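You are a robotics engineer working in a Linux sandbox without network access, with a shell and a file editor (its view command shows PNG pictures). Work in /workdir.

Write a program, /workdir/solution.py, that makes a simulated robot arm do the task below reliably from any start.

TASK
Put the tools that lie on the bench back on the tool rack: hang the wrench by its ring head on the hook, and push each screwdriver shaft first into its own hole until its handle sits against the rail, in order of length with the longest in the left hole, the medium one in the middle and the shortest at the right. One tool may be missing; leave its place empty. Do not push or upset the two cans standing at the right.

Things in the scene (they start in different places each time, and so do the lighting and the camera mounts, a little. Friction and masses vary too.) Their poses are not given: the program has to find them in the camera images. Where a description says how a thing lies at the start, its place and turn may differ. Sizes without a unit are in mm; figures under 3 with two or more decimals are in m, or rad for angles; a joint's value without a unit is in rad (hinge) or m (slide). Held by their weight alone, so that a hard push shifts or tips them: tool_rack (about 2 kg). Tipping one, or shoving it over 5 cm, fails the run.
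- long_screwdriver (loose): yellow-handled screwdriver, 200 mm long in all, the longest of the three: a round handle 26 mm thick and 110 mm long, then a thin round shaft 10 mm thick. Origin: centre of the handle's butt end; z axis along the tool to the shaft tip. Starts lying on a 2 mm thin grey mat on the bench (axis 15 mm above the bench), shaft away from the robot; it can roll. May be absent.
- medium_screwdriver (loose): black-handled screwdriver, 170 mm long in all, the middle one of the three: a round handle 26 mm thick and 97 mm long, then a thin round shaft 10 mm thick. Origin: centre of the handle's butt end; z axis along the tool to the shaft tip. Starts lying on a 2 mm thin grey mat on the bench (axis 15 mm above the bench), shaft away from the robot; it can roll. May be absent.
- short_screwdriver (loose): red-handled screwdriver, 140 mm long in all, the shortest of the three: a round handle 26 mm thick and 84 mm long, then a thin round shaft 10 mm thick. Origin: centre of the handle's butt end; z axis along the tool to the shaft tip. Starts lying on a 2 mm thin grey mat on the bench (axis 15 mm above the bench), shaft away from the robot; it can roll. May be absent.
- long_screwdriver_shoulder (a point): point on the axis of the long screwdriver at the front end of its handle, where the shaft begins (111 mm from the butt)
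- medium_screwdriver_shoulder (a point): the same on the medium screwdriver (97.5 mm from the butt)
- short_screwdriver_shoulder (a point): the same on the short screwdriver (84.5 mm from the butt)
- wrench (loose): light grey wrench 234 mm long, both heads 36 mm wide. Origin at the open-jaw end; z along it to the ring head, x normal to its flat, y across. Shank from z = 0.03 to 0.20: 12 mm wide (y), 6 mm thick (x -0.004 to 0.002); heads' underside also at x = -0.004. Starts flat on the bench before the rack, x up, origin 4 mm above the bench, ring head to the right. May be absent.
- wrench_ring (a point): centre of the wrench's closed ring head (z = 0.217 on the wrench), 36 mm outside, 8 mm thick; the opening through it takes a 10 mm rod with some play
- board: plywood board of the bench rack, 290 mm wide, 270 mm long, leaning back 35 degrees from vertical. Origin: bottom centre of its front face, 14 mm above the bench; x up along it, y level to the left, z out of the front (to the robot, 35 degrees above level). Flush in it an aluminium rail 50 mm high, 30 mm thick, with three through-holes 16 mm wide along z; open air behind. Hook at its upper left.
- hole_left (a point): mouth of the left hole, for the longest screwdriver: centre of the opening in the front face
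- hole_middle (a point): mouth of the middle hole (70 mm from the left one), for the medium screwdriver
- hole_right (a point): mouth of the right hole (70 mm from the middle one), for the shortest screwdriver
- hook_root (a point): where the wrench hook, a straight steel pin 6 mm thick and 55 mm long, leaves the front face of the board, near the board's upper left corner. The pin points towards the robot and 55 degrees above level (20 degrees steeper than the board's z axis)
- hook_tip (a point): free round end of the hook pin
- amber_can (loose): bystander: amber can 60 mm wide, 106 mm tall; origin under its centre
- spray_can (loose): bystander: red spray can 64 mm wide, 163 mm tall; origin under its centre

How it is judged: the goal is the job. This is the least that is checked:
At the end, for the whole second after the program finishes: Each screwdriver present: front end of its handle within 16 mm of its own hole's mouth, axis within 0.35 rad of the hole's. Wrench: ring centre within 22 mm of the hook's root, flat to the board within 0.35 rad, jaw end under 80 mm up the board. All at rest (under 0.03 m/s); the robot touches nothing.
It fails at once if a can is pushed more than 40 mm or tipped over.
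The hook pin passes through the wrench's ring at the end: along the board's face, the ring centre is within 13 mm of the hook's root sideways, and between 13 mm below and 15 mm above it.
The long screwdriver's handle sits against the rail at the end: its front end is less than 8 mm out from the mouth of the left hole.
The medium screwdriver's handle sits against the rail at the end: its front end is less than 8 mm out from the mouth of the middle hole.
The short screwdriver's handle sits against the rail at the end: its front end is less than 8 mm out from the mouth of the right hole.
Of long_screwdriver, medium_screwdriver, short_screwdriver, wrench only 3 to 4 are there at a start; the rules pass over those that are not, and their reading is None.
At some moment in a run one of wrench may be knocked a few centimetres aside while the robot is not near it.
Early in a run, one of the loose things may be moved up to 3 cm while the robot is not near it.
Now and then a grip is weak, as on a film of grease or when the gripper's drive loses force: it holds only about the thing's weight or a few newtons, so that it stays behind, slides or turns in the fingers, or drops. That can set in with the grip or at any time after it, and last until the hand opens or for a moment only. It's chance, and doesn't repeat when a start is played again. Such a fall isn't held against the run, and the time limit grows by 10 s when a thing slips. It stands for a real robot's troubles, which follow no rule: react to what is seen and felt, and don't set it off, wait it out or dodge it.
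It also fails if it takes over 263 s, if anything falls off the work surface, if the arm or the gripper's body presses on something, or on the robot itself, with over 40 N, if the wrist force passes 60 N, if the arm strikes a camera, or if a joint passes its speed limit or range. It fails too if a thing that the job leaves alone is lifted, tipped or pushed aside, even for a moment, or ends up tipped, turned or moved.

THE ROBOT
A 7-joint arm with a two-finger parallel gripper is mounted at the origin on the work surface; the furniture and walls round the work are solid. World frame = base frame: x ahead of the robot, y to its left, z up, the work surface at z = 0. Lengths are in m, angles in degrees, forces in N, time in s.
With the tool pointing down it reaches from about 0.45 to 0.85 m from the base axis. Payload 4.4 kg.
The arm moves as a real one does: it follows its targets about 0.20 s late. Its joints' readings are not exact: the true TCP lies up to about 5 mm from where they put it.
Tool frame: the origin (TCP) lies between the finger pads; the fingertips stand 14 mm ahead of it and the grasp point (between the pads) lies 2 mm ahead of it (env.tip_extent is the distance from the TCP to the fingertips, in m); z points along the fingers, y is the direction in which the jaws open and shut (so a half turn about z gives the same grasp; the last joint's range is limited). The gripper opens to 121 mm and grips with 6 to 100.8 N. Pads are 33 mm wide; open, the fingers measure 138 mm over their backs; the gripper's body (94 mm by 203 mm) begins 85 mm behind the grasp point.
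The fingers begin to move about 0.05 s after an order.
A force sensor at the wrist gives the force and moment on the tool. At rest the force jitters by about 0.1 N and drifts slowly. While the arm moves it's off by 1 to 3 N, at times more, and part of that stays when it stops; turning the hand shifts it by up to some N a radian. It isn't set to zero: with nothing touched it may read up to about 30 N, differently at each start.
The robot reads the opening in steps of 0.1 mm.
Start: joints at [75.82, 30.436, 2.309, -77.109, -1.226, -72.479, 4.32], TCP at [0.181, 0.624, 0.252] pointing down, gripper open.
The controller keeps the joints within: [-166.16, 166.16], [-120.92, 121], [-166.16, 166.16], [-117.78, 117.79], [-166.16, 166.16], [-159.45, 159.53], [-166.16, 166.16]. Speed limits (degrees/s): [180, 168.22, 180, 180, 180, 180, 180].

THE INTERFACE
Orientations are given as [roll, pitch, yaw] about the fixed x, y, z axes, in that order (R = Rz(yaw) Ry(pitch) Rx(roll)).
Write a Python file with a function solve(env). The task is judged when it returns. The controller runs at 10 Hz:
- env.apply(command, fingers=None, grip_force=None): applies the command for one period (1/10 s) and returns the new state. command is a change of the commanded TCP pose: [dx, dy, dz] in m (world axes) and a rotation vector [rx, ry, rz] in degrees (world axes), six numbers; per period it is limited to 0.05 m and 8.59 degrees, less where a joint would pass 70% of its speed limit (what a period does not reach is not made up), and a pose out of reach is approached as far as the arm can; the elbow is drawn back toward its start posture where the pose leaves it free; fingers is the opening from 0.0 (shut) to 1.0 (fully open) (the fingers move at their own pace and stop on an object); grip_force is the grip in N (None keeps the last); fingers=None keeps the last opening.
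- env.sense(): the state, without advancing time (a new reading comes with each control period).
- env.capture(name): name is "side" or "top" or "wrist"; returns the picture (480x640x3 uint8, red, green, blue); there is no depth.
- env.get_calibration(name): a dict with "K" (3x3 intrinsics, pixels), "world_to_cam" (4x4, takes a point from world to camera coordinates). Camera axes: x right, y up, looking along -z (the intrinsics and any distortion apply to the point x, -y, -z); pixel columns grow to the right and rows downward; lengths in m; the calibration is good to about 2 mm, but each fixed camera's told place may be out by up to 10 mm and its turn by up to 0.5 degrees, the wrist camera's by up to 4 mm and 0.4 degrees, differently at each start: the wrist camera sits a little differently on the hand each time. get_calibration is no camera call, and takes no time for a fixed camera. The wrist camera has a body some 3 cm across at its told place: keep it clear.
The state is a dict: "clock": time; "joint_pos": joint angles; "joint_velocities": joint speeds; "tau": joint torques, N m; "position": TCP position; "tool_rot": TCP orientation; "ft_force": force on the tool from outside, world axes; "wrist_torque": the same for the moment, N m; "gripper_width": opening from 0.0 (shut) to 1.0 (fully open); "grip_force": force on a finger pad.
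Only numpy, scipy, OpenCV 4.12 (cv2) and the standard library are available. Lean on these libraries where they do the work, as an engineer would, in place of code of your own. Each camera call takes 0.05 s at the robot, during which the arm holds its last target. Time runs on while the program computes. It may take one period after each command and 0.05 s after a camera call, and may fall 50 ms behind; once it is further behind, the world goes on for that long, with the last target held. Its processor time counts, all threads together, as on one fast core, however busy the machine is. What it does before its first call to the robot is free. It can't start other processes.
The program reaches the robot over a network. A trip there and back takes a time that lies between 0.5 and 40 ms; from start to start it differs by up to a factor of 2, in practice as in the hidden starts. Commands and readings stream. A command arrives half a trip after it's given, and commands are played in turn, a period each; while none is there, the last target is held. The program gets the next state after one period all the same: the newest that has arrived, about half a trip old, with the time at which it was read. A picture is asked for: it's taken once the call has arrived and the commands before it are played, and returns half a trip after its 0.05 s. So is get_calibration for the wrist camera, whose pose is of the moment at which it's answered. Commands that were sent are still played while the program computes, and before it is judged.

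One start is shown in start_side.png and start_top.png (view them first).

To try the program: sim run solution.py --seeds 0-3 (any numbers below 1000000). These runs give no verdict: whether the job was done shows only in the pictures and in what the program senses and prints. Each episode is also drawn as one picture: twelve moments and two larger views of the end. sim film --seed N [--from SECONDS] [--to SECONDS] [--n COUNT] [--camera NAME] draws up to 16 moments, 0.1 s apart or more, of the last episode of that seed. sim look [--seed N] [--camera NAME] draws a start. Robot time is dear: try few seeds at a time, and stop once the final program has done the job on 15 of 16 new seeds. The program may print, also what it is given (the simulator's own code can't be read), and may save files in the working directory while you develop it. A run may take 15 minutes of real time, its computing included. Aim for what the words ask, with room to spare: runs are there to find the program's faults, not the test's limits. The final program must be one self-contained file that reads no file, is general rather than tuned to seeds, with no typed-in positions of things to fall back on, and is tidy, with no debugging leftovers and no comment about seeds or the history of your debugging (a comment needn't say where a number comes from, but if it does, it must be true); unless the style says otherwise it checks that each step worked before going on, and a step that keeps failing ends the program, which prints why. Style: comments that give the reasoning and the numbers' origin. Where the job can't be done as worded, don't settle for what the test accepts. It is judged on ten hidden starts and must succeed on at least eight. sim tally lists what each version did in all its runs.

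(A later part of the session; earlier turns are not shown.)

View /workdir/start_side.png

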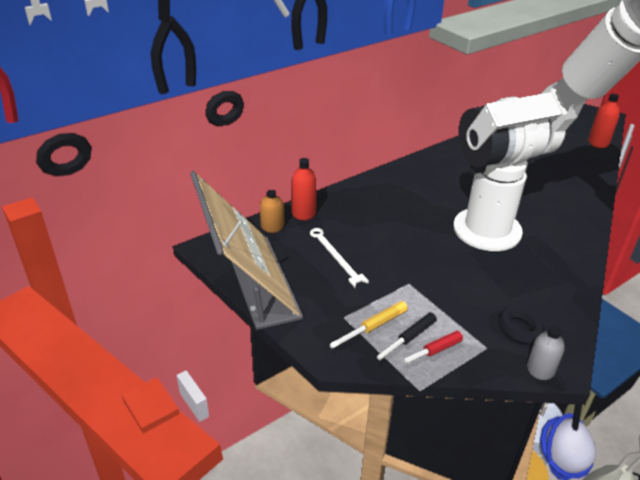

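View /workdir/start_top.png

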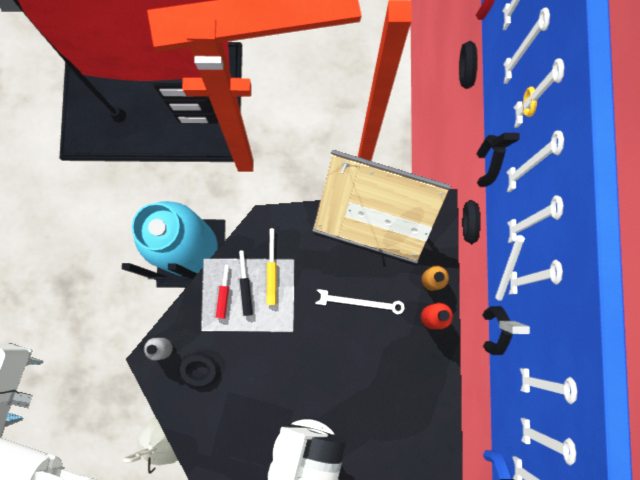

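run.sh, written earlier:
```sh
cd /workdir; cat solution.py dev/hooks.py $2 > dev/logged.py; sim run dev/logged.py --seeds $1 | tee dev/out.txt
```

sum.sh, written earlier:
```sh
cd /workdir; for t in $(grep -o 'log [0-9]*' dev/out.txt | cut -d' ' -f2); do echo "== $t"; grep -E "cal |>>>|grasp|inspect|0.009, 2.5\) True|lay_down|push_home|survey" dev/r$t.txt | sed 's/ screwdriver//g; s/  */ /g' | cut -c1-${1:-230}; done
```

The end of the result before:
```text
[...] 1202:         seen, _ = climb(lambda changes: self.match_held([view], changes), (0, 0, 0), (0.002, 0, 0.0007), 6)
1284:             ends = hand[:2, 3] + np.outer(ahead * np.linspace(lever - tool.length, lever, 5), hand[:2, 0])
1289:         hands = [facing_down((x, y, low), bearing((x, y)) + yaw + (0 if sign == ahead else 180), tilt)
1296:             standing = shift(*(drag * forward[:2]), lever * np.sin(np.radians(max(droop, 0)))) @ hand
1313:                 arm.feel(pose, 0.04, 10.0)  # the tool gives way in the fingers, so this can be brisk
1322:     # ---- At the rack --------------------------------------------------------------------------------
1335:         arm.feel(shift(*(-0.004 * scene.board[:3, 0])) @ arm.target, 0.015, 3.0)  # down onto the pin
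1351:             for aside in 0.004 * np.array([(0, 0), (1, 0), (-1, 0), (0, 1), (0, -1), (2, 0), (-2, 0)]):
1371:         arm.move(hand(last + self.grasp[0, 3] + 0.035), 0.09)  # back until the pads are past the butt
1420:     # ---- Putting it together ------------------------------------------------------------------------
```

```bash
cd /workdir && cat > /tmp/e.py <<'EOF'
from ed import *
import re
with Ed() as e:
    e.r("""    within_reach = cv2.convexHull(view.project(grid((0.4, 0.9), (-0.5, 0.3), (0, 0.25)))[0].astype(np.int32))
""","""    workspace = grid((0.4, 0.9), (-0.5, 0.3), (0, 0.25))
    within_reach = cv2.convexHull(view.project(workspace)[0].astype(np.int32))
""")
    e.r("""    return [(tool.handle + 0.010, "bright"), (tool.handle - 0.008, fill), (0.01, fill),
            (tool.handle / 2, fill), (tool.handle + 0.025, "bright"), (tool.handle + 0.04, "bright")]
""","""    return [(tool.handle + 0.010, "bright"), (tool.handle - 0.008, fill),
            (0.01, fill), (tool.handle / 2, fill),
            (tool.handle + 0.025, "bright"), (tool.handle + 0.04, "bright")]
""")
    e.r("""    places = grid(np.arange(-0.11, 0.06, 0.006), np.arange(-0.18, 0.18, 0.004), np.arange(0, 360, 4))
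    return transform(facing, places)
""","""    return transform(facing, grid(np.arange(-0.11, 0.06, 0.006), np.arange(-0.18, 0.18, 0.004),
                                  np.arange(0, 360, 4)))
""")
    e.r('''"""How far a tool on the rack is out from its seat (0 for the wrench); None if it is not there."""''',
        '''"""How far a racked tool is out from its seat (0 for the wrench), or None if not there."""''')
    e.r("""        return match(view, racked_outline(tool), transform(board, origins), axes @ board[:3, :3].T, 2)
""","""        origins, axes = transform(board, origins), axes @ board[:3, :3].T
        return match(view, racked_outline(tool), origins, axes, 2)
""")
    e.r("""        return np.r_[weights * np.sum((pixels(x) - found) * normals, axis=1), 0.3 * (x - start) / spread]
""","""        misses = np.sum((pixels(x) - found) * normals, axis=1)
        return np.r_[weights * misses, 0.3 * (x - start) / spread]
""")
    e.r("""        for side in (-1, 1):
            corners = [(x, side * (self.opening / 2 + back), z)
                       for x in (-PAD_HALF_WIDTH, PAD_HALF_WIDTH)
                       for back, z in ((0, FINGERTIP), (0.009, FINGERTIP), (0, -0.083), (0.02, -0.083))]
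""","""        finger = ((0, FINGERTIP), (0.009, FINGERTIP), (0, -0.083), (0.02, -0.083))
        for side in (-1, 1):
            corners = [(x, side * (self.opening / 2 + back), z)
                       for x in (-PAD_HALF_WIDTH, PAD_HALF_WIDTH) for back, z in finger]
""")
    e.r("""        for tool in self.racked:
            view.hide(spine(tool, self.racked_pose(tool))[:, :3], 7)
        for tool in sorted(tools, key=SEARCH_ORDER.index):
            fallen = tool in self.handled
            pose = find_lying(view, tool, self.board,
                              lambda p: self.on_bench(p) & ~(fallen & self.doubted(tool, p)), fallen)
""","""        def allowed(points):
            return self.on_bench(points) & ~(fallen & self.doubted(tool, points))

        for tool in self.racked:
            view.hide(spine(tool, self.racked_pose(tool))[:, :3], 7)
        for tool in sorted(tools, key=SEARCH_ORDER.index):
            fallen = tool in self.handled
            pose = find_lying(view, tool, self.board, allowed, fallen)
""")
    e.r("""        found = [balls(transform(self.board, slab), 0.008), balls(transform(self.board, pin), 0.004)]
""","""        found = [balls(transform(self.board, slab), 0.008),
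                 balls(transform(self.board, pin), 0.004)]
""")
    e.r("""[spine(tool, self.racked_pose(tool)) for tool in self.racked if tool is not without]""",
        """[spine(t, self.racked_pose(t)) for t in self.racked if t is not without]""")
    e.r("""        return max(plans, key=lambda p: p[0] - 1e-4 * abs(p[1]) - 0.03 * np.sqrt(p[2]), default=(-1.0, 0.0, 0.0))
""","""        return max(plans, key=lambda p: p[0] - 1e-4 * abs(p[1]) - 0.03 * np.sqrt(p[2]),
                   default=(-1.0, 0.0, 0.0))
""")
    e.r("""        lost = [t for t in TOOLS if t in expected and t not in scene.lying and t not in scene.racked]
""","""        lost = set(expected) - set(scene.lying) - set(scene.racked)
""")
    e.r("""        for viewpoint in [(0.00, 0.01, 0.20, 50, 0, -10), (0.05, 0.05, 0.20, 0, 35, 0), HOOK_VIEW,
                          RAIL_VIEW, (-0.03, -0.03, 0.15, 0, -24, -15), (-0.03, 0.05, 0.17, -60, 0, 0)]:
""","""        for viewpoint in [(0.00, 0.01, 0.20, 50, 0, -10), (0.05, 0.05, 0.20, 0, 35, 0),
                          HOOK_VIEW, RAIL_VIEW,
                          (-0.03, -0.03, 0.15, 0, -24, -15), (-0.03, 0.05, 0.17, -60, 0, 0)]:
""")
    e.r("""            return np.concatenate([edge_errors(v, board, e) for v, e in zip(views, edges)] + [x / spread])
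""","""            misses = [edge_errors(view, board, found) for view, found in zip(views, edges)]
            return np.concatenate(misses + [x / spread])
""")
    e.r("""        middles = {t: transform(pose, (t.length / 2, 0, 0)) * (1, 1, 0) for t, pose in scene.lying.items()}
""","""        middles = {t: transform(pose, (t.length / 2, 0, 0)) * (1, 1, 0)
                   for t, pose in scene.lying.items()}
""")
    e.r("""        seen, _ = climb(lambda changes: self.match_held([view], changes), (0, 0, 0), (0.002, 0, 0.0007), 6)
""","""        seen, _ = climb(lambda changes: self.match_held([view], changes),
                        (0, 0, 0), (0.002, 0, 0.0007), 6)
""")
    e.r("""            # A level shaft looks 0.2 to 1.2 mm too long (measured). Otherwise the mat's edge is
            # either tilting it or passing for its tip, and the usual value is the better one.
            if not 0 < seen[3] < 0.0013:
                seen[3] = 0.0006
""","""            # A level shaft looks from 0.2 mm too short to 1.2 mm too long (measured). Beyond that
            # the mat's edge is tilting it or passing for its tip, and the mid value is better.
            if not -0.0004 < seen[3] < 0.0013:
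                seen[3] = 0.0005
""")
    e.r("""            ends = hand[:2, 3] + np.outer(ahead * np.linspace(lever - tool.length, lever, 5), hand[:2, 0])
""","""            along = ahead * np.linspace(lever - tool.length, lever, 5)
            ends = hand[:2, 3] + np.outer(along, hand[:2, 0])
""")
    e.r("""        hands = [facing_down((x, y, low), bearing((x, y)) + yaw + (0 if sign == ahead else 180), tilt)
""","""        flip = 0 if sign == ahead else 180
        hands = [facing_down((x, y, low), bearing((x, y)) + yaw + flip, tilt)
""")
    e.r("""        for hand in hands:
            forward =""","""        rise = lever * np.sin(np.radians(max(droop, 0)))
        for hand in hands:
            forward =""")
    e.r("shift(*(drag * forward[:2]), lever * np.sin(np.radians(max(droop, 0)))) @ hand","shift(*(drag * forward[:2]), rise) @ hand")
    e.r("# the tool gives way in the fingers, so this can be brisk","# brisk, as the tool gives way in the fingers")
    e.r("""        arm.feel(shift(*(-0.004 * scene.board[:3, 0])) @ arm.target, 0.015, 3.0)  # down onto the pin
""","""        onto_pin = shift(*(-0.004 * scene.board[:3, 0]))  # so that it has less far to drop
        arm.feel(onto_pin @ arm.target, 0.015, 3.0)
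""")
    e.r("""        try:
            for aside in 0.004 * np.array([(0, 0), (1, 0), (-1, 0), (0, 1), (0, -1), (2, 0), (-2, 0)]):
""","""        offsets = 0.004 * np.array([(0, 0), (1, 0), (-1, 0), (0, 1), (0, -1), (2, 0), (-2, 0)])
        try:
            for aside in offsets:
""")
    e.r("# back until the pads are past the butt","# until the pads are past the butt")
    e.t=re.sub(r'(?m)^( *# ---- .*? )-+$',lambda m:m.group(1).ljust(98,'-'),e.t)
EOF
PYTHONPATH=dev python3 /tmp/e.py && awk 'length>100 {print NR": "$0}' solution.py; python3 -m pyflakes solution.py; grep -n '# ----' solution.py; cat dev/run.sh; sim --help 2>&1 | head -30; nproc
```

```bash
cd /workdir && time sim run solution.py --seeds 100-103; ls
```

```text
29:# ---- Robot -------------------------------------------------------------------------------------
46:# ---- Rack, in the board's frame (x up along it, y to the left, z out of its face) --------------
64:# ---- Planning ----------------------------------------------------------------------------------
276:# ---- The rack ----------------------------------------------------------------------------------
338:# ---- The tools ---------------------------------------------------------------------------------
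988:    # ---- Getting about -------------------------------------------------------------------------
1051:    # ---- Calibration ---------------------------------------------------------------------------
1094:    # ---- Picking up ----------------------------------------------------------------------------
1185:    # ---- Watching the grip ---------------------------------------------------------------------
1337:    # ---- At the rack ---------------------------------------------------------------------------
1437:    # ---- Putting it together -------------------------------------------------------------------
cd /workdir; cat solution.py dev/hooks.py $2 > dev/logged.py; sim run dev/logged.py --seeds $1 | tee dev/out.txt
usage: sim [-h] {run,look,film,tally} ...

positional arguments:
  {run,look,film,tally}

options:
  -h, --help            show this help message and exit
4
```

```text
seed 100: ran (203.87 s, 4.74 s of it while the program computed)
  peaks (forces smoothed over 0.04 s; joint_speed as a share of its limit): {'wrist_N': 20.15, 'joint_speed': 0.54}
  printed:
    wrench, attempt 1: it stayed behind
    wrench, attempt 2: it stayed behind
    wrench, attempt 3: it stayed behind
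    wrench, attempt 4: the wrist camera does not find it
    wrench: NOT put away, lost from sight
    long screwdriver: seen in its place
    short screwdriver: seen in its place
    medium screwdriver: seen in its place
seed 101: ran (119.11 s, 2.24 s of it while the program computed)
  peaks (forces smoothed over 0.04 s; joint_speed as a share of its limit): {'wrist_N': 14.18, 'joint_speed': 0.58}
  printed:
    medium screwdriver: the grip is weak; gripping again
    wrench: seen in its place
    long screwdriver: seen in its place
    short screwdriver: not there
    medium screwdriver: seen in its place
seed 102: ran (194.89 s, 3.52 s of it while the program computed)
  peaks (forces smoothed over 0.04 s; joint_speed as a share of its limit): {'wrist_N': 15.93, 'joint_speed': 0.58}
  printed:
    short screwdriver, attempt 1: it slipped out of the grip
    medium screwdriver, attempt 1: it slipped out of the grip
    wrench: seen in its place
    long screwdriver: seen in its place
    short screwdriver: seen in its place
    medium screwdriver: seen in its place
seed 103: ran (123.47 s, 2.65 s of it while the program computed)
  peaks (forces smoothed over 0.04 s; joint_speed as a share of its limit): {'wrist_N': 14.21, 'joint_speed': 0.56}
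  printed:
    wrench: not there
    long screwdriver: seen in its place
    short screwdriver: seen in its place
    medium screwdriver: seen in its place
seed 100 drawn, picture: /workdir/pics/film_29_100.png
seed 101 drawn, picture: /workdir/pics/film_29_101.png
seed 102 drawn, picture: /workdir/pics/film_29_102.png
seed 103 drawn, picture: /workdir/pics/film_29_103.png
4 run
dev
pics
solution.py
start_side.png
start_top.png

real	5m32.540s
user	0m0.028s
sys	0m0.004s
```

View /workdir/pics/film_29_100.png

View /workdir/pics/film_29_101.png

View /workdir/pics/film_29_102.png

View /workdir/pics/film_29_103.png

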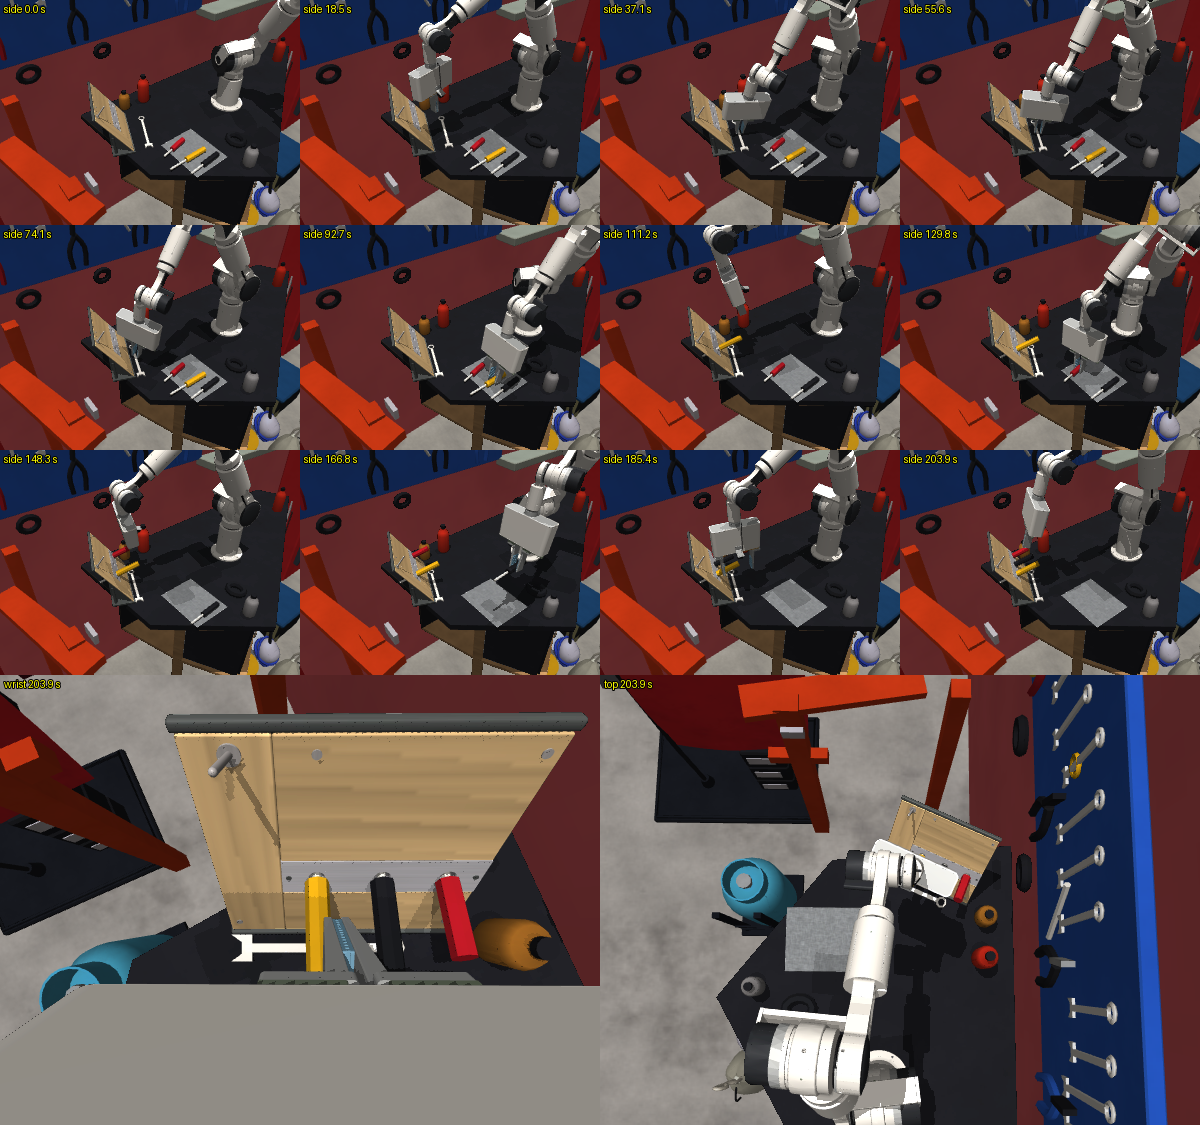

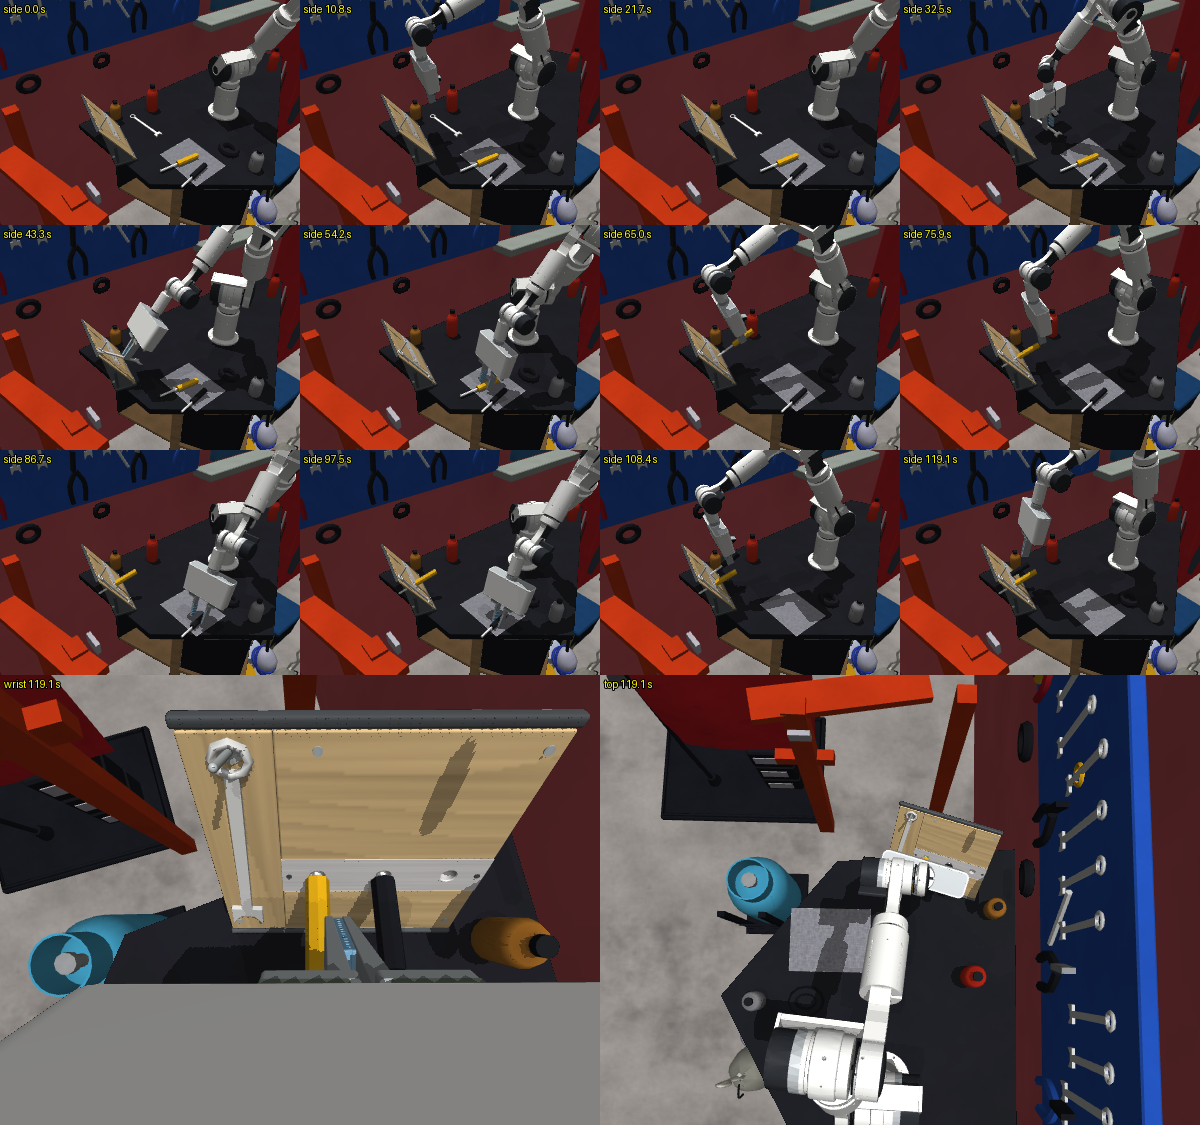

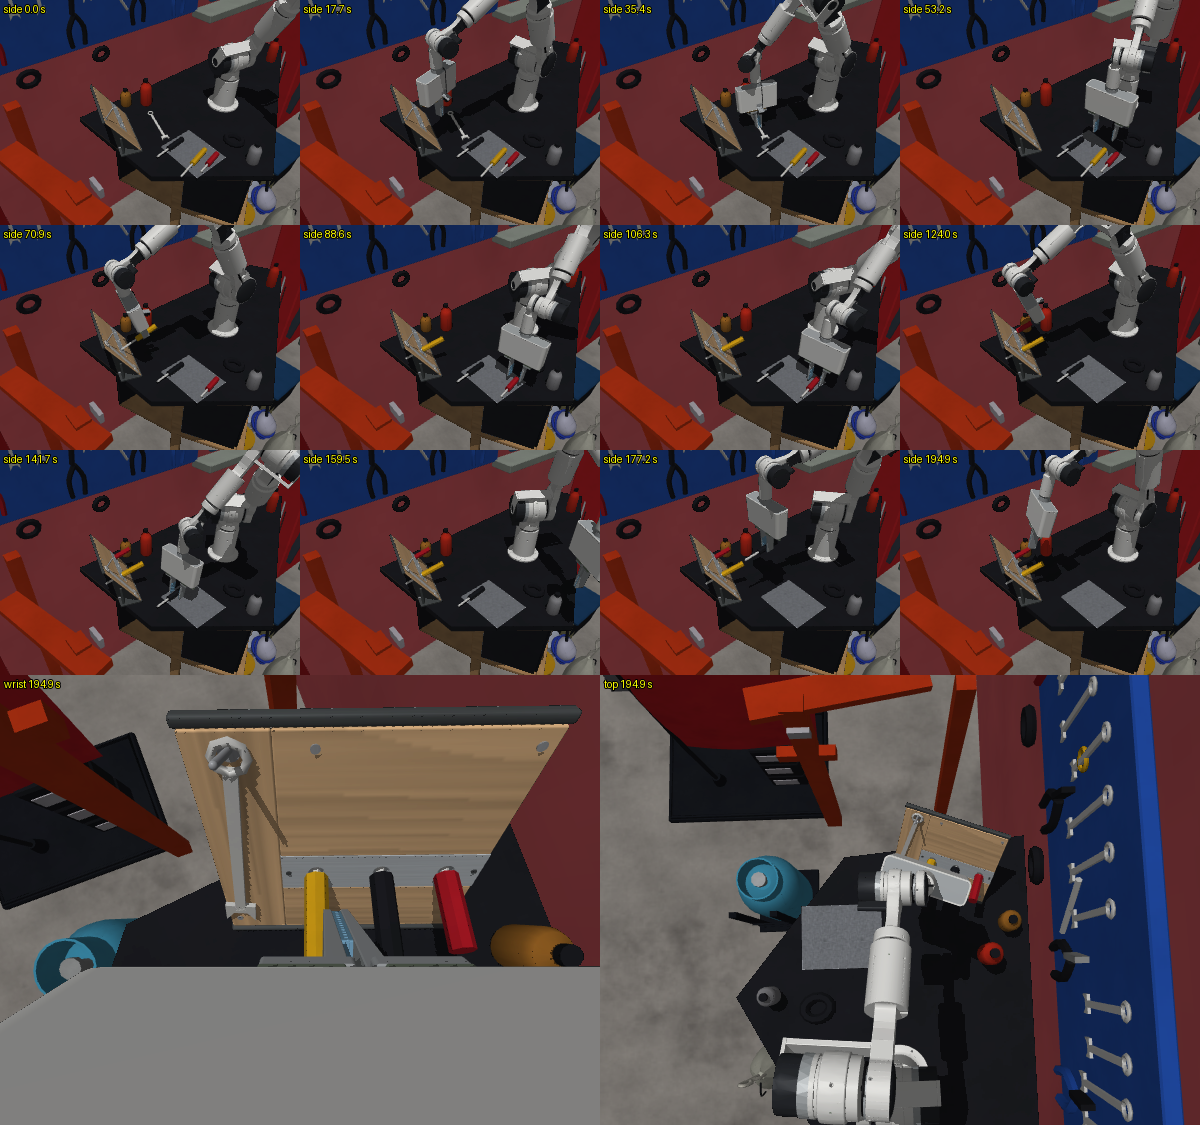

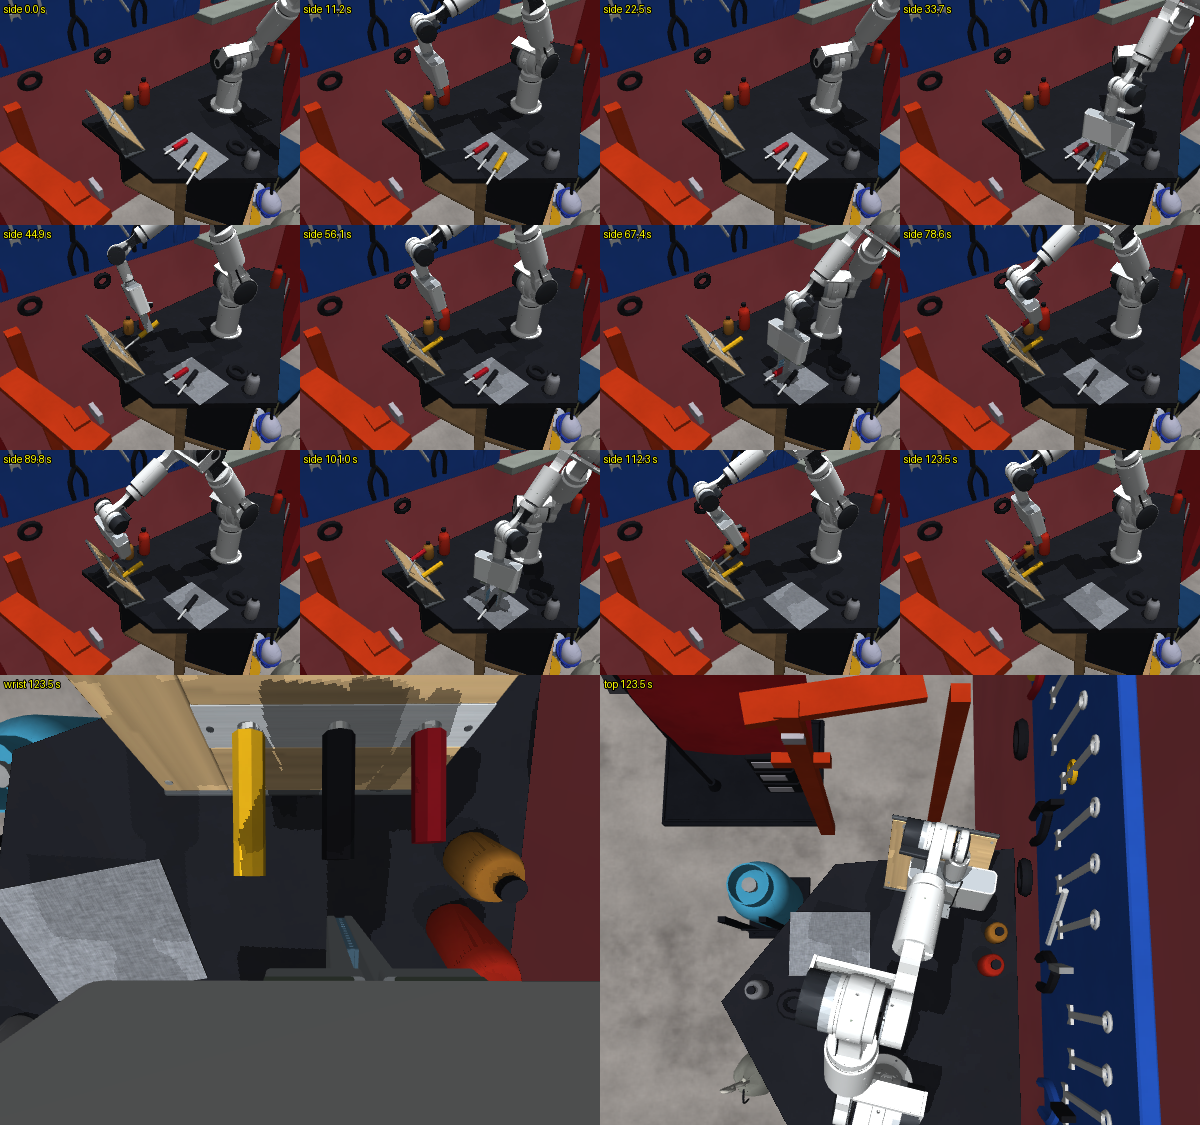

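```bash
cd /workdir && sim film --seed 100 --from 22 --to 42 --n 16 --camera wrist; sim film --seed 100 --from 18 --to 90 --n 16 --camera top; cat dev/hooks.py; cat dev/sum.sh; cat dev/show.py
```

```text
picture: /workdir/pics/part_3_100.png
picture: /workdir/pics/part_4_100.png

# ---------------- development hooks ----------------
import pickle as _pk, time as _tm, traceback as _tb, zlib as _z
np.set_printoptions(precision=4,suppress=True,linewidth=170)
_R=dict(states=[],pics=[],log=[]);_ctx=[]
def _log(*a):
    _R['log'].append(f"{_R['states'][-1]['clock'] if _R['states'] else 0:6.1f} "+' '.join(str(x) for x in a))
_print=print
def print(*a): _log('>>>',*a);_print(f"[{_R['states'][-1]['clock'] if _R['states'] else 0:.0f}]",*a)
def _wrap(cls,name,after=None):
    f=getattr(cls,name)
    def g(self,*a,**k):
        n=len(_R['states']);_ctx.append(name)
        if not after: _log(name,*[x.name for x in a if hasattr(x,'name')])
        try: r=f(self,*a,**k)
        finally: _ctx.pop()
        if after: after(self,a,r,n)
        return r
    setattr(cls,name,g)
for _n in 'calibrate pick hang insert push_home lay_down recover'.split(): _wrap(Job,_n)
_wrap(Arm,'step',lambda s,a,r,n:_R['states'].append(dict(s.state,target=s.target,held=bool(_J and _J[0].held),ctx='/'.join(_ctx))))
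_wrap(Arm,'look',lambda s,a,r,n:_R['pics'].append(dict(name=(a or ['wrist'])[0],im=cv2.merge(r.rgb).astype('u1'),K=r.intrinsics,cam=r.camera.copy(),q=r.joints,mask=r.unhidden.astype('u1'),t=s.state['clock'],ctx='/'.join(_ctx),hand=s.pose,opening=s.opening,held=_J[0].held and _J[0].held.name,grasp=_J[0].grasp,rack=_J[0].scene.rack,side=_J[0].bias)))
def _feel(s,a,r,n):
    F=np.array([x['ft_force'] for x in _R['states'][n-1:]]);F=F-F[0];i=np.linalg.norm(F,axis=1).argmax()
    _log('   feel',a[1:],r,'left mm',(1e3*difference(s.pose,a[0])[:3]).round(1),'peakF',F[i].round(1),'end',F[-1].round(1),'fold',round(fold(s.pose),3))
_wrap(Arm,'feel',_feel)
_wrap(Job,'search_hold',lambda s,a,r,n:_log('   hold',r[0]*(1e3,1),round(float(r[1]),2),'w',round(s.arm.opening,4),round(s.arm.state['grip_force']),'pic',len(_R['pics'])-1,s.arm.state['joint_pos'].round()))
_wrap(Job,'calibrate',lambda s,a,r,n:_log('   cal',s.scene.rack,s.arm.joint_offsets.round(2),s.arm.mount[:3,3]))
_wrap(Job,'inspect_from',lambda s,a,r,n:_log('inspect',s.scene.rack,{t.name:round(float(o),4) for t,o in s.scene.racked.items()},_C[-len(a[1]):],'rackfit',_F[-1],'pic',len(_R['pics'])-1))
_wrap(Job,'look_closely',lambda s,a,r,n:_log('   close',coordinates(s.scene.lying[a[0]]),'pic',len(_R['pics'])-1))
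_wrap(Scene,'survey',lambda s,a,r,n:_log('survey',{t.name[:4]:coordinates(p)[[0,1,3,4]].round(3) for t,p in s.lying.items()},np.round(s.cans,3).tolist(),round(s.wall_y,3)))
_wrap(Scene,'plan_grasp',lambda s,a,r,n:_log('   grasp',r[0][:3,3],'tilt',coordinates(a[1]@r[0])[4:].round(),r[1:],'room',round(s.room(a[1]@r[0],r[1]),3),np.array(s.plan_placing(a[0],r[0]))))
_J=[];_wrap(Job,'__init__',lambda s,a,r,n:(_J.insert(0,s),_R.update(mount=s.arm.mount)))
_C=[];_climb=climb
def climb(*a):
    r=_climb(*a);_C.append(f"{r[0]} {r[1]:.2f}");return r
_rec=Job.recover;_N=[0]
def _r(s):
    _N[0]+=1
    if _N[0]>_MAXFAIL: raise RuntimeError('dev abort')
    _rec(s)
Job.recover=_r;_MAXFAIL=5
_fh=fit_held_screwdriver
def fit_held_screwdriver(*a):
    r=_fh(*a);_log('      fine',(r[0]*(1e3,1,1e3,1e3)).round(2),round(r[1],1));return r
_fr=fit_rack;_F=[]
def fit_rack(v,g,re):
    r=_fr(v,g,re);_F.append(((r-g)*(1e3,1e3,1)).round(2));return r
_solve=solve
def solve(env):
    tag=str(_z.crc32(np.asarray(env.get_calibration('top')['world_to_cam']).tobytes())%10000)
    try: _solve(env)
    except RuntimeError as e: print(e)
    except Exception: print(_tb.format_exc())
    finally:
        _print('log',tag,'weak',[round(x['clock'],1) for x in _R['states'] if x['held'] and x['grip_force']<50 and 'let_go' not in x['ctx']][::12]);open(f'/workdir/dev/r{tag}.txt','w').write('\n'.join(_R['log'])+'\n')
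        for i,p in enumerate(_R.pop('pics')): _pk.dump(p,open(f'/workdir/dev/d/{tag}_{i}.pkl','wb'))
        _pk.dump(_R,open(f'/workdir/dev/d/{tag}.pkl','wb'))
_wrap(Job,'let_go',lambda *a:0)
cd /workdir; for t in $(grep -o 'log [0-9]*' dev/out.txt | cut -d' ' -f2); do echo "== $t"; grep -E "cal |>>>|grasp|inspect|0.008, 2.2\) True|lay_down|push_home|survey" dev/r$t.txt | sed 's/ screwdriver//g; s/  */ /g' | cut -c1-${1:-230}; done
import sys,pickle;sys.path[:0]=['dev','.']
from mont import *
ims=[]
for a in sys.argv[2:]:
    p=pickle.load(open(f'dev/d/{a if "_" in a else sys.argv[1]+"_"+a}.pkl','rb'));im=p['im'].copy();cv2.putText(im,f"{a} {p['t']:.1f} {p['ctx']}",(5,470),0,.6,(255,255,0),2);ims.append(im)
mont(ims)
```

View /workdir/pics/part_3_100.png

View /workdir/pics/part_4_100.png

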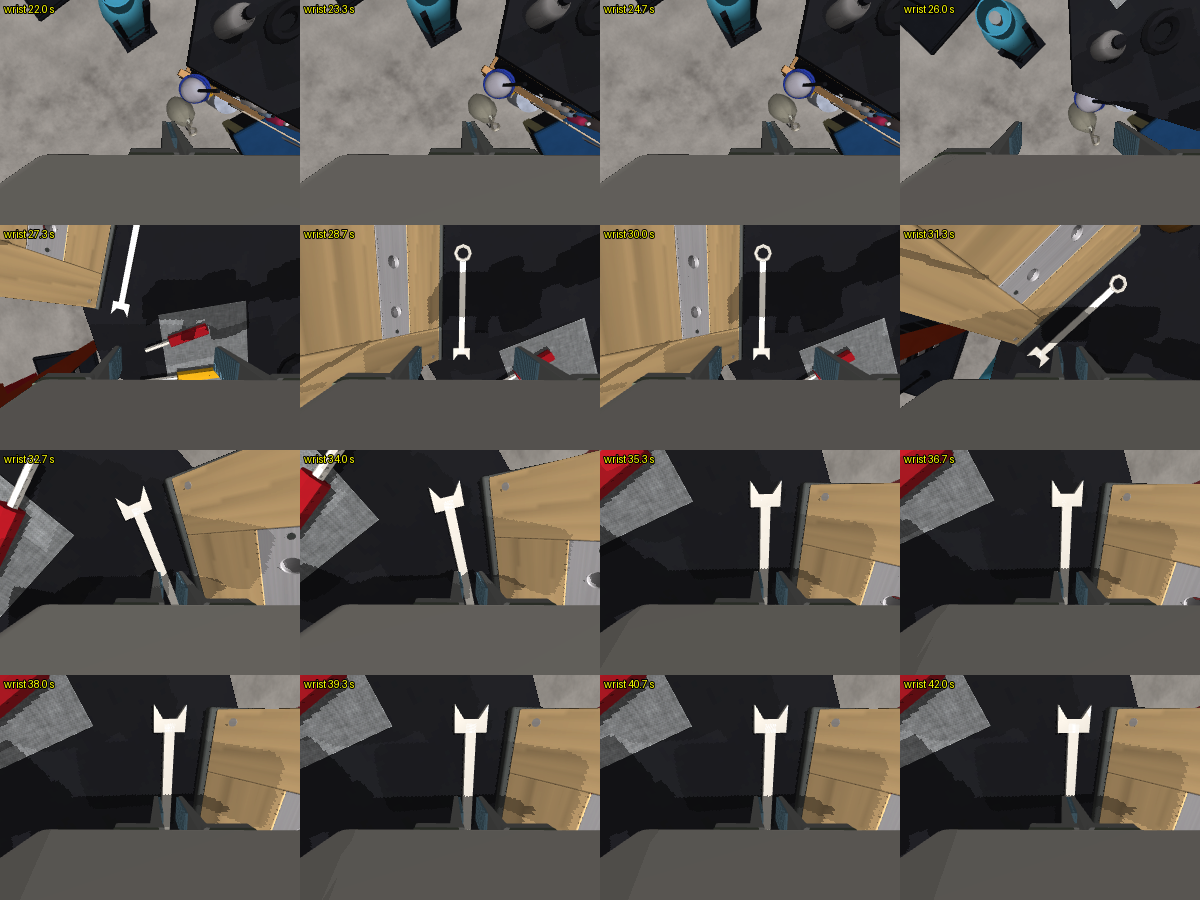

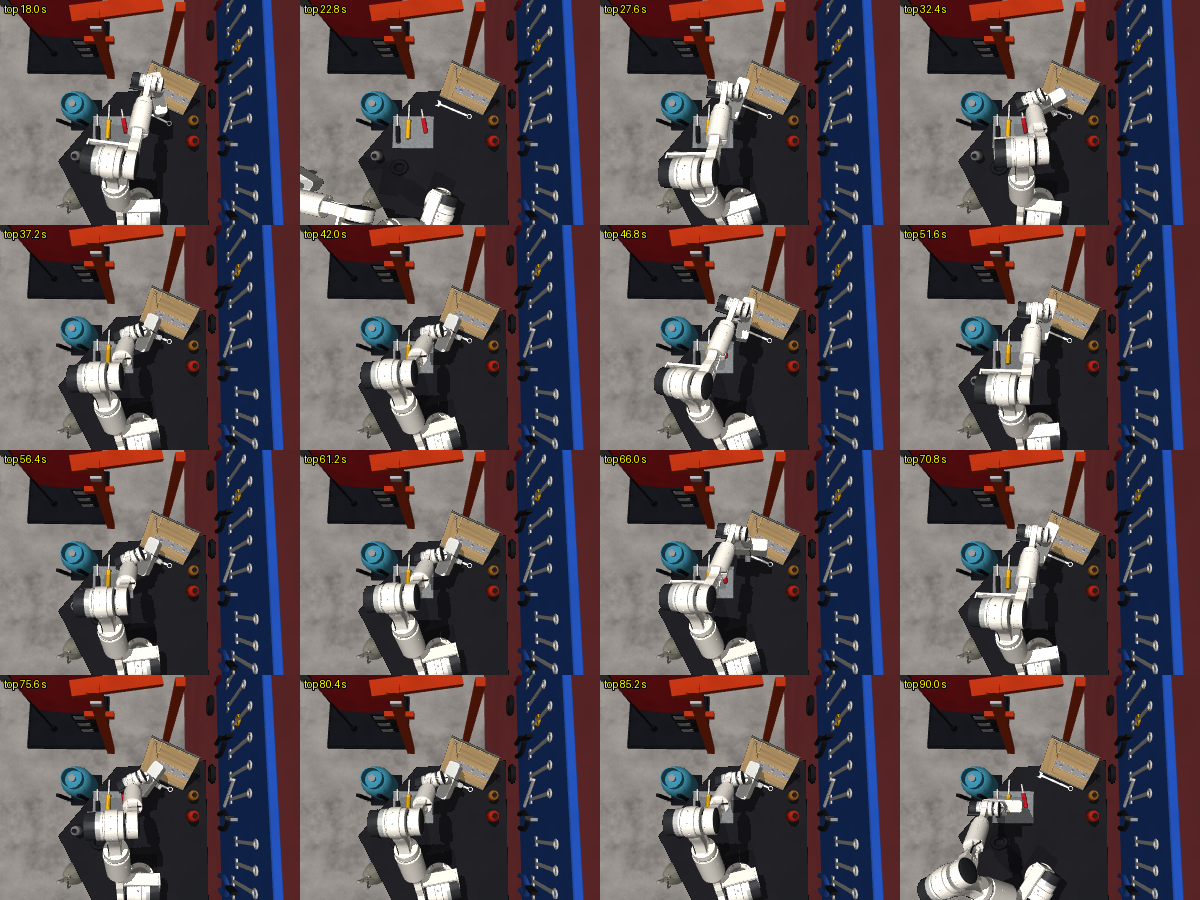

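```bash
cd /workdir && sim film --seed 102 --from 88 --to 97 --n 16 --camera wrist; sim film --seed 102 --from 142 --to 151 --n 16 --camera wrist
```

```text
picture: /workdir/pics/part_5_102.png
picture: /workdir/pics/part_6_102.png
```

View /workdir/pics/part_5_102.png

View /workdir/pics/part_6_102.png

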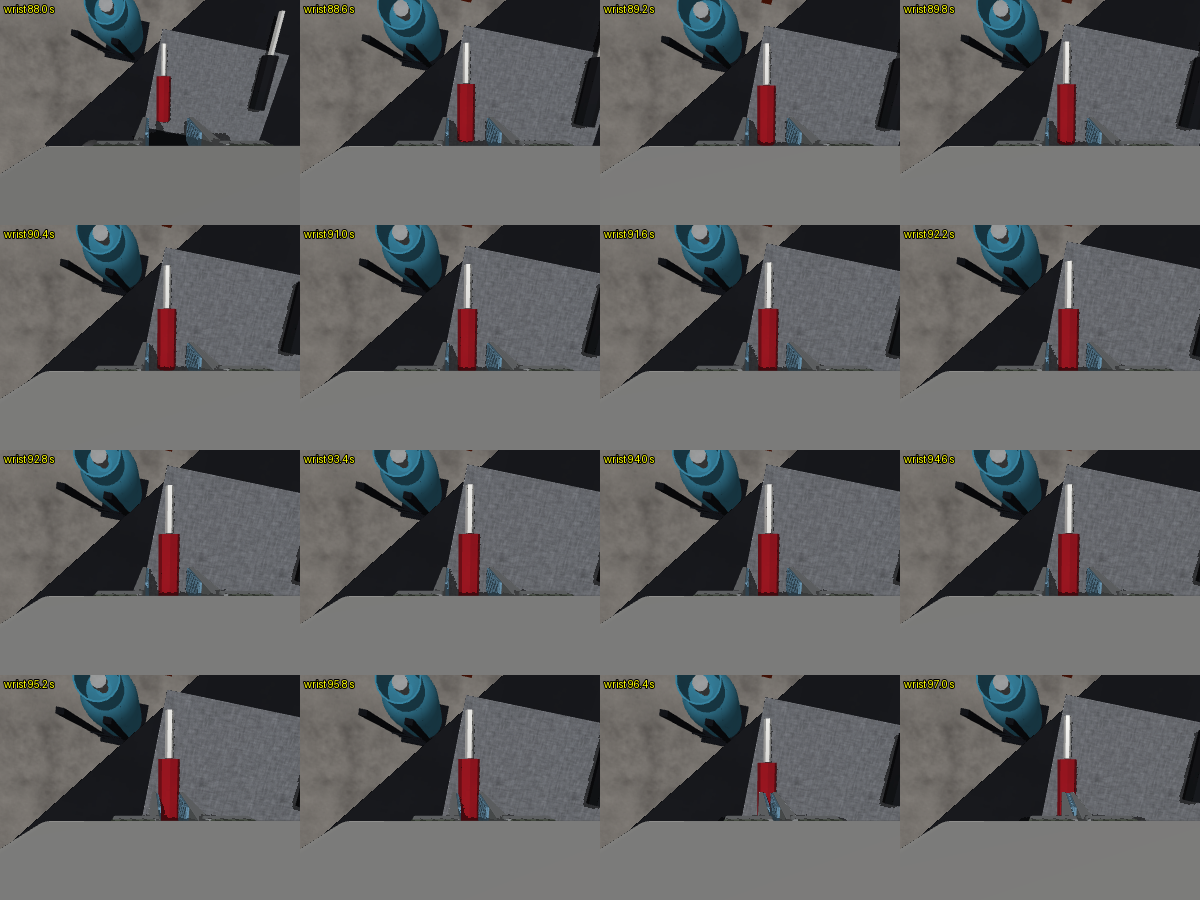

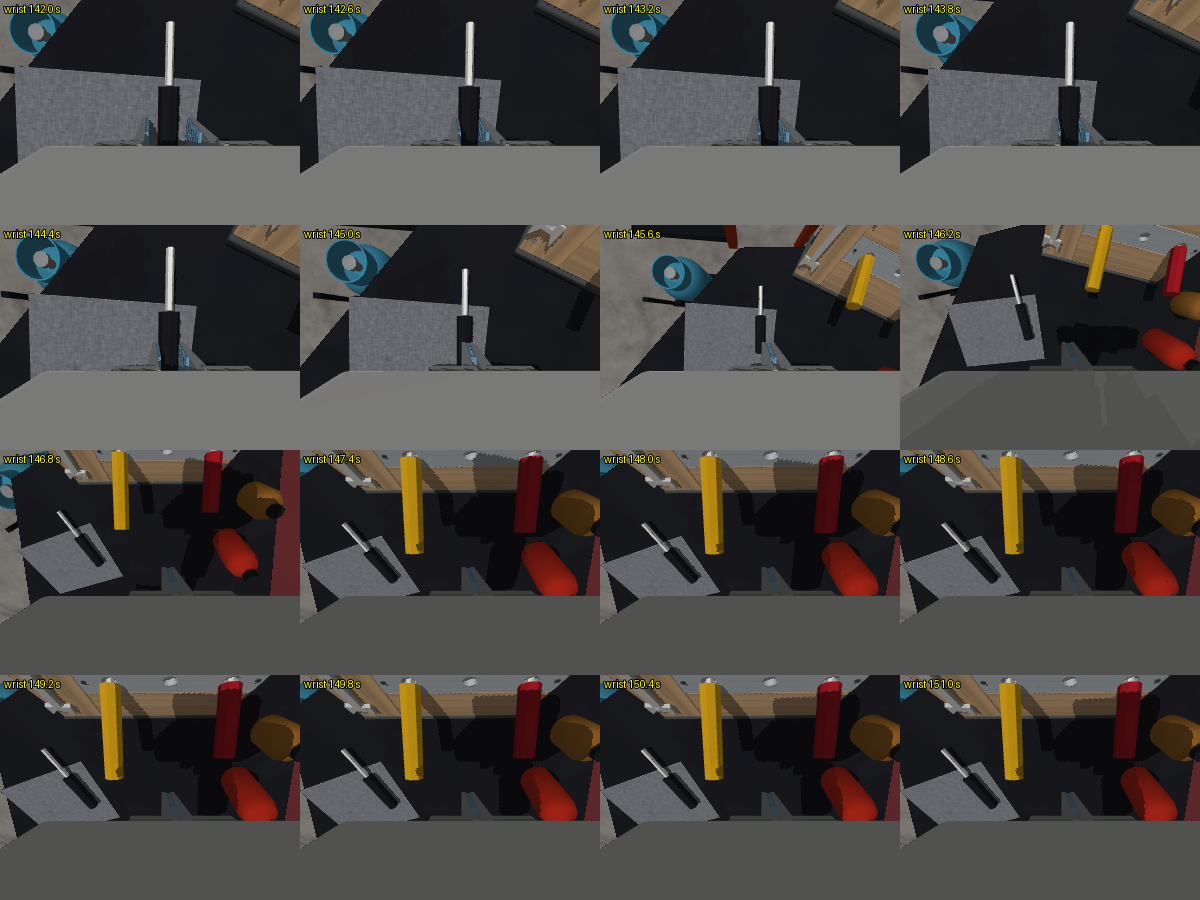

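```bash
cd /workdir && cat > /tmp/e.py <<'EOF'
from ed import *
with Ed() as e:
    e.r("""        for rolls in ([0], [10, -10], [20, -20]):
            for roll, flip, (i, place), (j, tilt) in product(rolls, (0, 180), enumerate(places),
                                                             enumerate(tilts)):
""","""        # One finger is then higher than the other, by 2 mm at 10 degrees even when shut on the
        # 6 mm shank. To lose no more than that, the jaws open little and the pads are kept level.
        for rolls in ([0], [5, -5], [8, -8], [11, -11], [20, -20]):
            if rolls[0] and tool is WRENCH and flat:
                tilts = (0,)
            for roll, flip, (i, place), (j, tilt) in product(rolls, (0, 180), enumerate(places),
                                                             enumerate(tilts)):
""")
    e.r("""                for k, opening in enumerate((width + 0.024, width + 0.009)):
""","""                for k, opening in enumerate(width + np.array([0.008] if roll else [0.024, 0.009])):
""")
    e.r("(0 if tool is WRENCH else 10)","(0 if tool is WRENCH else 11)")
    e.r("""        arm.move(shift(z=surface + 0.0008 - arm.target[2, 3]) @ arm.target)
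""","""        # Level fingers need a gap to close in; the low finger of a rolled hand rises as it closes.
        gap = 0.0008 if abs(grasp[2, 1]) < 0.01 else 0.0
        arm.move(shift(z=surface + gap - arm.target[2, 3]) @ arm.target)
""")
EOF
PYTHONPATH=dev python3 /tmp/e.py && awk 'length>100 {print NR": "$0}' solution.py; python3 -m pyflakes solution.py
cat > dev/wonly.py <<'EOF'
_att=Job.attempt
def _a(s,t):
    if t is not WRENCH: raise RuntimeError('dev stop')
    _att(s,t)
Job.attempt=_a;_MAXFAIL=1
EOF
rm -f dev/d/* dev/r[0-9]*; bash dev/run.sh 100 dev/wonly.py; cat dev/r[0-9]*.txt | cut -c1-220
```

```text
seed 100: ran (68.19 s, 2.62 s of it while the program computed)
  peaks (forces smoothed over 0.04 s; joint_speed as a share of its limit): {'wrist_N': 24.62, 'joint_speed': 0.56}
  printed:
    [67] dev stop
    log 9333 weak []
seed 100 drawn, picture: /workdir/pics/film_30_100.png
1 run
   0.0 survey {'long': array([ 0.363,  0.173, -0.48 ,  0.   ]), 'shor': array([ 0.398,  0.067, 12.304,  0.   ]), 'wren': array([   0.55 ,    0.006, -116.144,    0.   ]), 'medi': array([0.338, 0.227, 4.456, 0.   ])} [[0.3
   0.0 calibrate
  19.0    cal [  0.5698  -0.1276 -24.1046] [ 0.   -0.41 -0.14 -0.17  0.27  0.29  0.08] [ 0.0774 -0.0226 -0.1968]
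  23.6 survey {'long': array([ 0.369,  0.187, -0.544,  0.   ]), 'shor': array([ 0.404,  0.082, 11.848,  0.   ]), 'wren': array([   0.585,    0.026, -112.544,    0.   ]), 'medi': array([0.344, 0.242, 4.328, 0.   ])} [[0.3
  23.6 pick wrench
  29.5    close [   0.5845    0.0255    0.004  -112.64      0.       -0.    ] pic 9
  29.5    grasp [ 0.12    0.001  -0.0113] tilt [0. 5.] (np.float64(0.02), False) room 0.012 [ 0.02  16.     0.011]
  32.7    feel (0.012, 4.0) False left mm [ 0.1  0.2 -0.1] peakF [-0.5  0.   0.2] end [-0.1  0.1  0.2] fold 0.522
  34.4    feel (0.005, 2.2) True left mm [ 0.   0.2 -5.6] peakF [-2.4  1.7 12.3] end [-1.6  1.2  9.4] fold 0.521
  36.7 lay_down
  40.8    feel (0.012, 4.0) True left mm [ 0.3  0.4 -3.8] peakF [-2.5  3.1 24.3] end [ 0.  -0.3 -0. ] fold 0.465
  41.9 pick wrench
  44.4    close [   0.5099   -0.0223    0.004  -125.456     0.       -0.    ] pic 11
  44.4    grasp [ 0.105   0.     -0.0127] tilt [-10.  -0.] (np.float64(0.036000000000000004), True) room 0.061 [ 0.02  10.     0.011]
  48.3    feel (0.012, 4.0) False left mm [ 0.1 -0.2 -0.1] peakF [-0.5  0.2 -0.3] end [-0.3  0.2 -0.4] fold 0.452
  50.1    feel (0.005, 2.2) True left mm [-0.  -0.1 -5.1] peakF [-0.8  0.4 10.9] end [0.6 0.1 5.3] fold 0.45
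  52.6    hold [-0.0128  0.4   ] 0.71 w 0.0098 80 pic 13 [  -6.   32.  -14. -116.   32.  -34.   80.]
  53.0 hang
  58.9    hold [-0.3456  1.4   ] 0.55 w 0.0098 80 pic 14 [  38.   29.  -36. -115.  -13.  -12.   46.]
  60.9    feel (0.015, 4.0) False left mm [ 0.  -0.  -0.4] peakF [0.7 0.2 0.4] end [-0.1  0.5  0.4] fold 0.487
  62.3    feel (0.03, 5.0) False left mm [ 0.1  0.2 -1. ] peakF [ 0.7 -0.3 -0.6] end [ 0.4 -0.4 -0.2] fold 0.493
  62.9    feel (0.015, 3.0) False left mm [-0.7  0.3 -1. ] peakF [0.4 0.5 0.2] end [-0.5  0.1 -0. ] fold 0.491
  66.8 inspect [  0.5698  -0.1276 -24.1046] {'wrench': 0.0} ['[ 0.0053 -0.0005  0.    ] 0.72'] rackfit [ 0.25  0.09 -0.11] pic 15
  66.8 >>> dev stop
```

```bash
cd /workdir && cat > dev/t8.py <<'EOF'
import sys,pickle,time;sys.path[:0]=['.']
from solution import *
R=pickle.load(open('dev/d/9333.pkl','rb'))
s=Scene(R['mount']);s.rack=np.array([0.5698,-0.1276,-24.1]);s.wall_y=-0.35;s.cans=[(0.46,-0.26,0.106),(0.34,-0.25,0.163)]
F=shift(*s.rack[:2])@turn('z',s.rack[2])
print(transform(inverse(F),(0.5845,0.0255,0)))
for left in (0.06,0.03,-0.02):
  for dy in (0,10,-10,25,-25):
    row=[]
    for d in (0.012,0.018,0.025,0.035,0.045,0.055):
        dd=d+0.1*abs(np.sin(np.radians(dy)))
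        pose=F@facing_down((-dd,left,0.004),-90+dy)@shift(-0.117)
        s.gather_obstacles();t=time.time()
        try:
            g,o,di=s.plan_grasp(WRENCH,pose);c=coordinates(pose@g)
            row.append(f"p{g[0,3]:.2f} t{c[4]:3.0f} r{c[5]:3.0f} {'F' if g[0,0]<0 else ' '}{'D' if di else ' '} {s.room(pose@g,o)*1e3:2.0f}")
        except StepFailed: row.append('none')
    print(left,dy,' | '.join(row))
EOF
python3 dev/t8.py
```

```text
[-0.04909673  0.14575737  0.        ]
0.06 0 none | none | p0.12 t  0 r 20     3 | p0.12 t  0 r  5     3 | p0.05 t-30 r  0 F   4 | p0.10 t -5 r -0  D  6
0.06 10 p0.05 t-30 r  0 F   7 | p0.05 t-30 r  0 F  12 | p0.05 t-30 r  0 F  17 | p0.10 t 10 r -0  D  9 | p0.10 t 10 r -0  D 17 | p0.10 t -5 r -0  D 14
0.06 -10 p0.17 t -0 r -8 F   8 | p0.17 t -0 r -5 F   6 | p0.14 t-20 r -0  D  2 | p0.12 t-10 r -0  D  8 | p0.12 t-10 r -0  D 15 | p0.10 t-10 r -0  D 21
0.06 25 p0.10 t 10 r -0  D 13 | p0.10 t 10 r -0  D 17 | p0.10 t 10 r -0  D 23 | p0.10 t -5 r -0  D 17 | p0.10 t-10 r -0  D 20 | p0.10 t-10 r -0  D 28
0.06 -25 p0.14 t-20 r -0  D 24 | p0.12 t-20 r -0  D 24 | p0.12 t-10 r -0  D 20 | p0.10 t-10 r -0  D 23 | p0.10 t-10 r -0  D 31 | p0.10 t-10 r -0  D 39
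0.03 0 none | none | p0.12 t  0 r 20     3 | p0.12 t  0 r  5     3 | p0.12 t  0 r  5    12 | p0.10 t -5 r -0  D  6
0.03 10 p0.05 t  0 r  5     3 | p0.05 t-30 r  0 F   6 | p0.05 t-30 r  0 F  12 | p0.10 t 10 r -0  D  9 | p0.10 t 10 r -0  D 17 | p0.10 t -5 r -0  D 15
0.03 -10 p0.17 t  0 r  8     8 | p0.17 t -0 r -5 F   6 | p0.14 t-20 r -0  D  2 | p0.12 t-10 r -0  D  8 | p0.12 t-10 r -0  D 15 | p0.10 t-10 r -0  D 22
0.03 25 p0.10 t 10 r -0  D 13 | p0.10 t 10 r -0  D 18 | p0.10 t 10 r -0  D 24 | p0.10 t  0 r -0  D 21 | p0.10 t-10 r -0  D 21 | p0.10 t-10 r -0  D 29
0.03 -25 p0.14 t-20 r -0  D 24 | p0.12 t-20 r -0  D 24 | p0.12 t-10 r -0  D 20 | p0.10 t-10 r -0  D 23 | p0.10 t-10 r -0  D 31 | p0.10 t-10 r -0  D 39
-0.02 0 none | none | p0.12 t -0 r-20 F   3 | p0.12 t  0 r  5     3 | p0.12 t  0 r  5    12 | p0.10 t -5 r -0  D  6
-0.02 10 p0.05 t -0 r -5 F   3 | p0.05 t-10 r  0 F   3 | p0.05 t-10 r  0 F   9 | p0.10 t 10 r -0  D  9 | p0.10 t 10 r -0  D 17 | p0.10 t -5 r -0  D 15
-0.02 -10 p0.17 t  0 r  8     9 | p0.17 t  0 r  5     6 | p0.15 t-10 r -0  D  3 | p0.12 t-10 r -0  D  8 | p0.12 t-10 r -0  D 15 | p0.10 t-10 r -0  D 22
-0.02 25 p0.10 t 10 r -0  D 13 | p0.10 t 10 r -0  D 18 | p0.10 t 10 r -0  D 24 | p0.10 t -5 r -0  D 17 | p0.10 t-10 r -0  D 20 | p0.10 t-10 r -0  D 28
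-0.02 -25 p0.12 t-20 r -0  D 18 | p0.10 t-20 r -0  D 17 | p0.12 t-10 r -0  D 20 | p0.10 t-10 r -0  D 23 | p0.10 t-10 r -0  D 31 | p0.10 t-10 r -0  D 31
```

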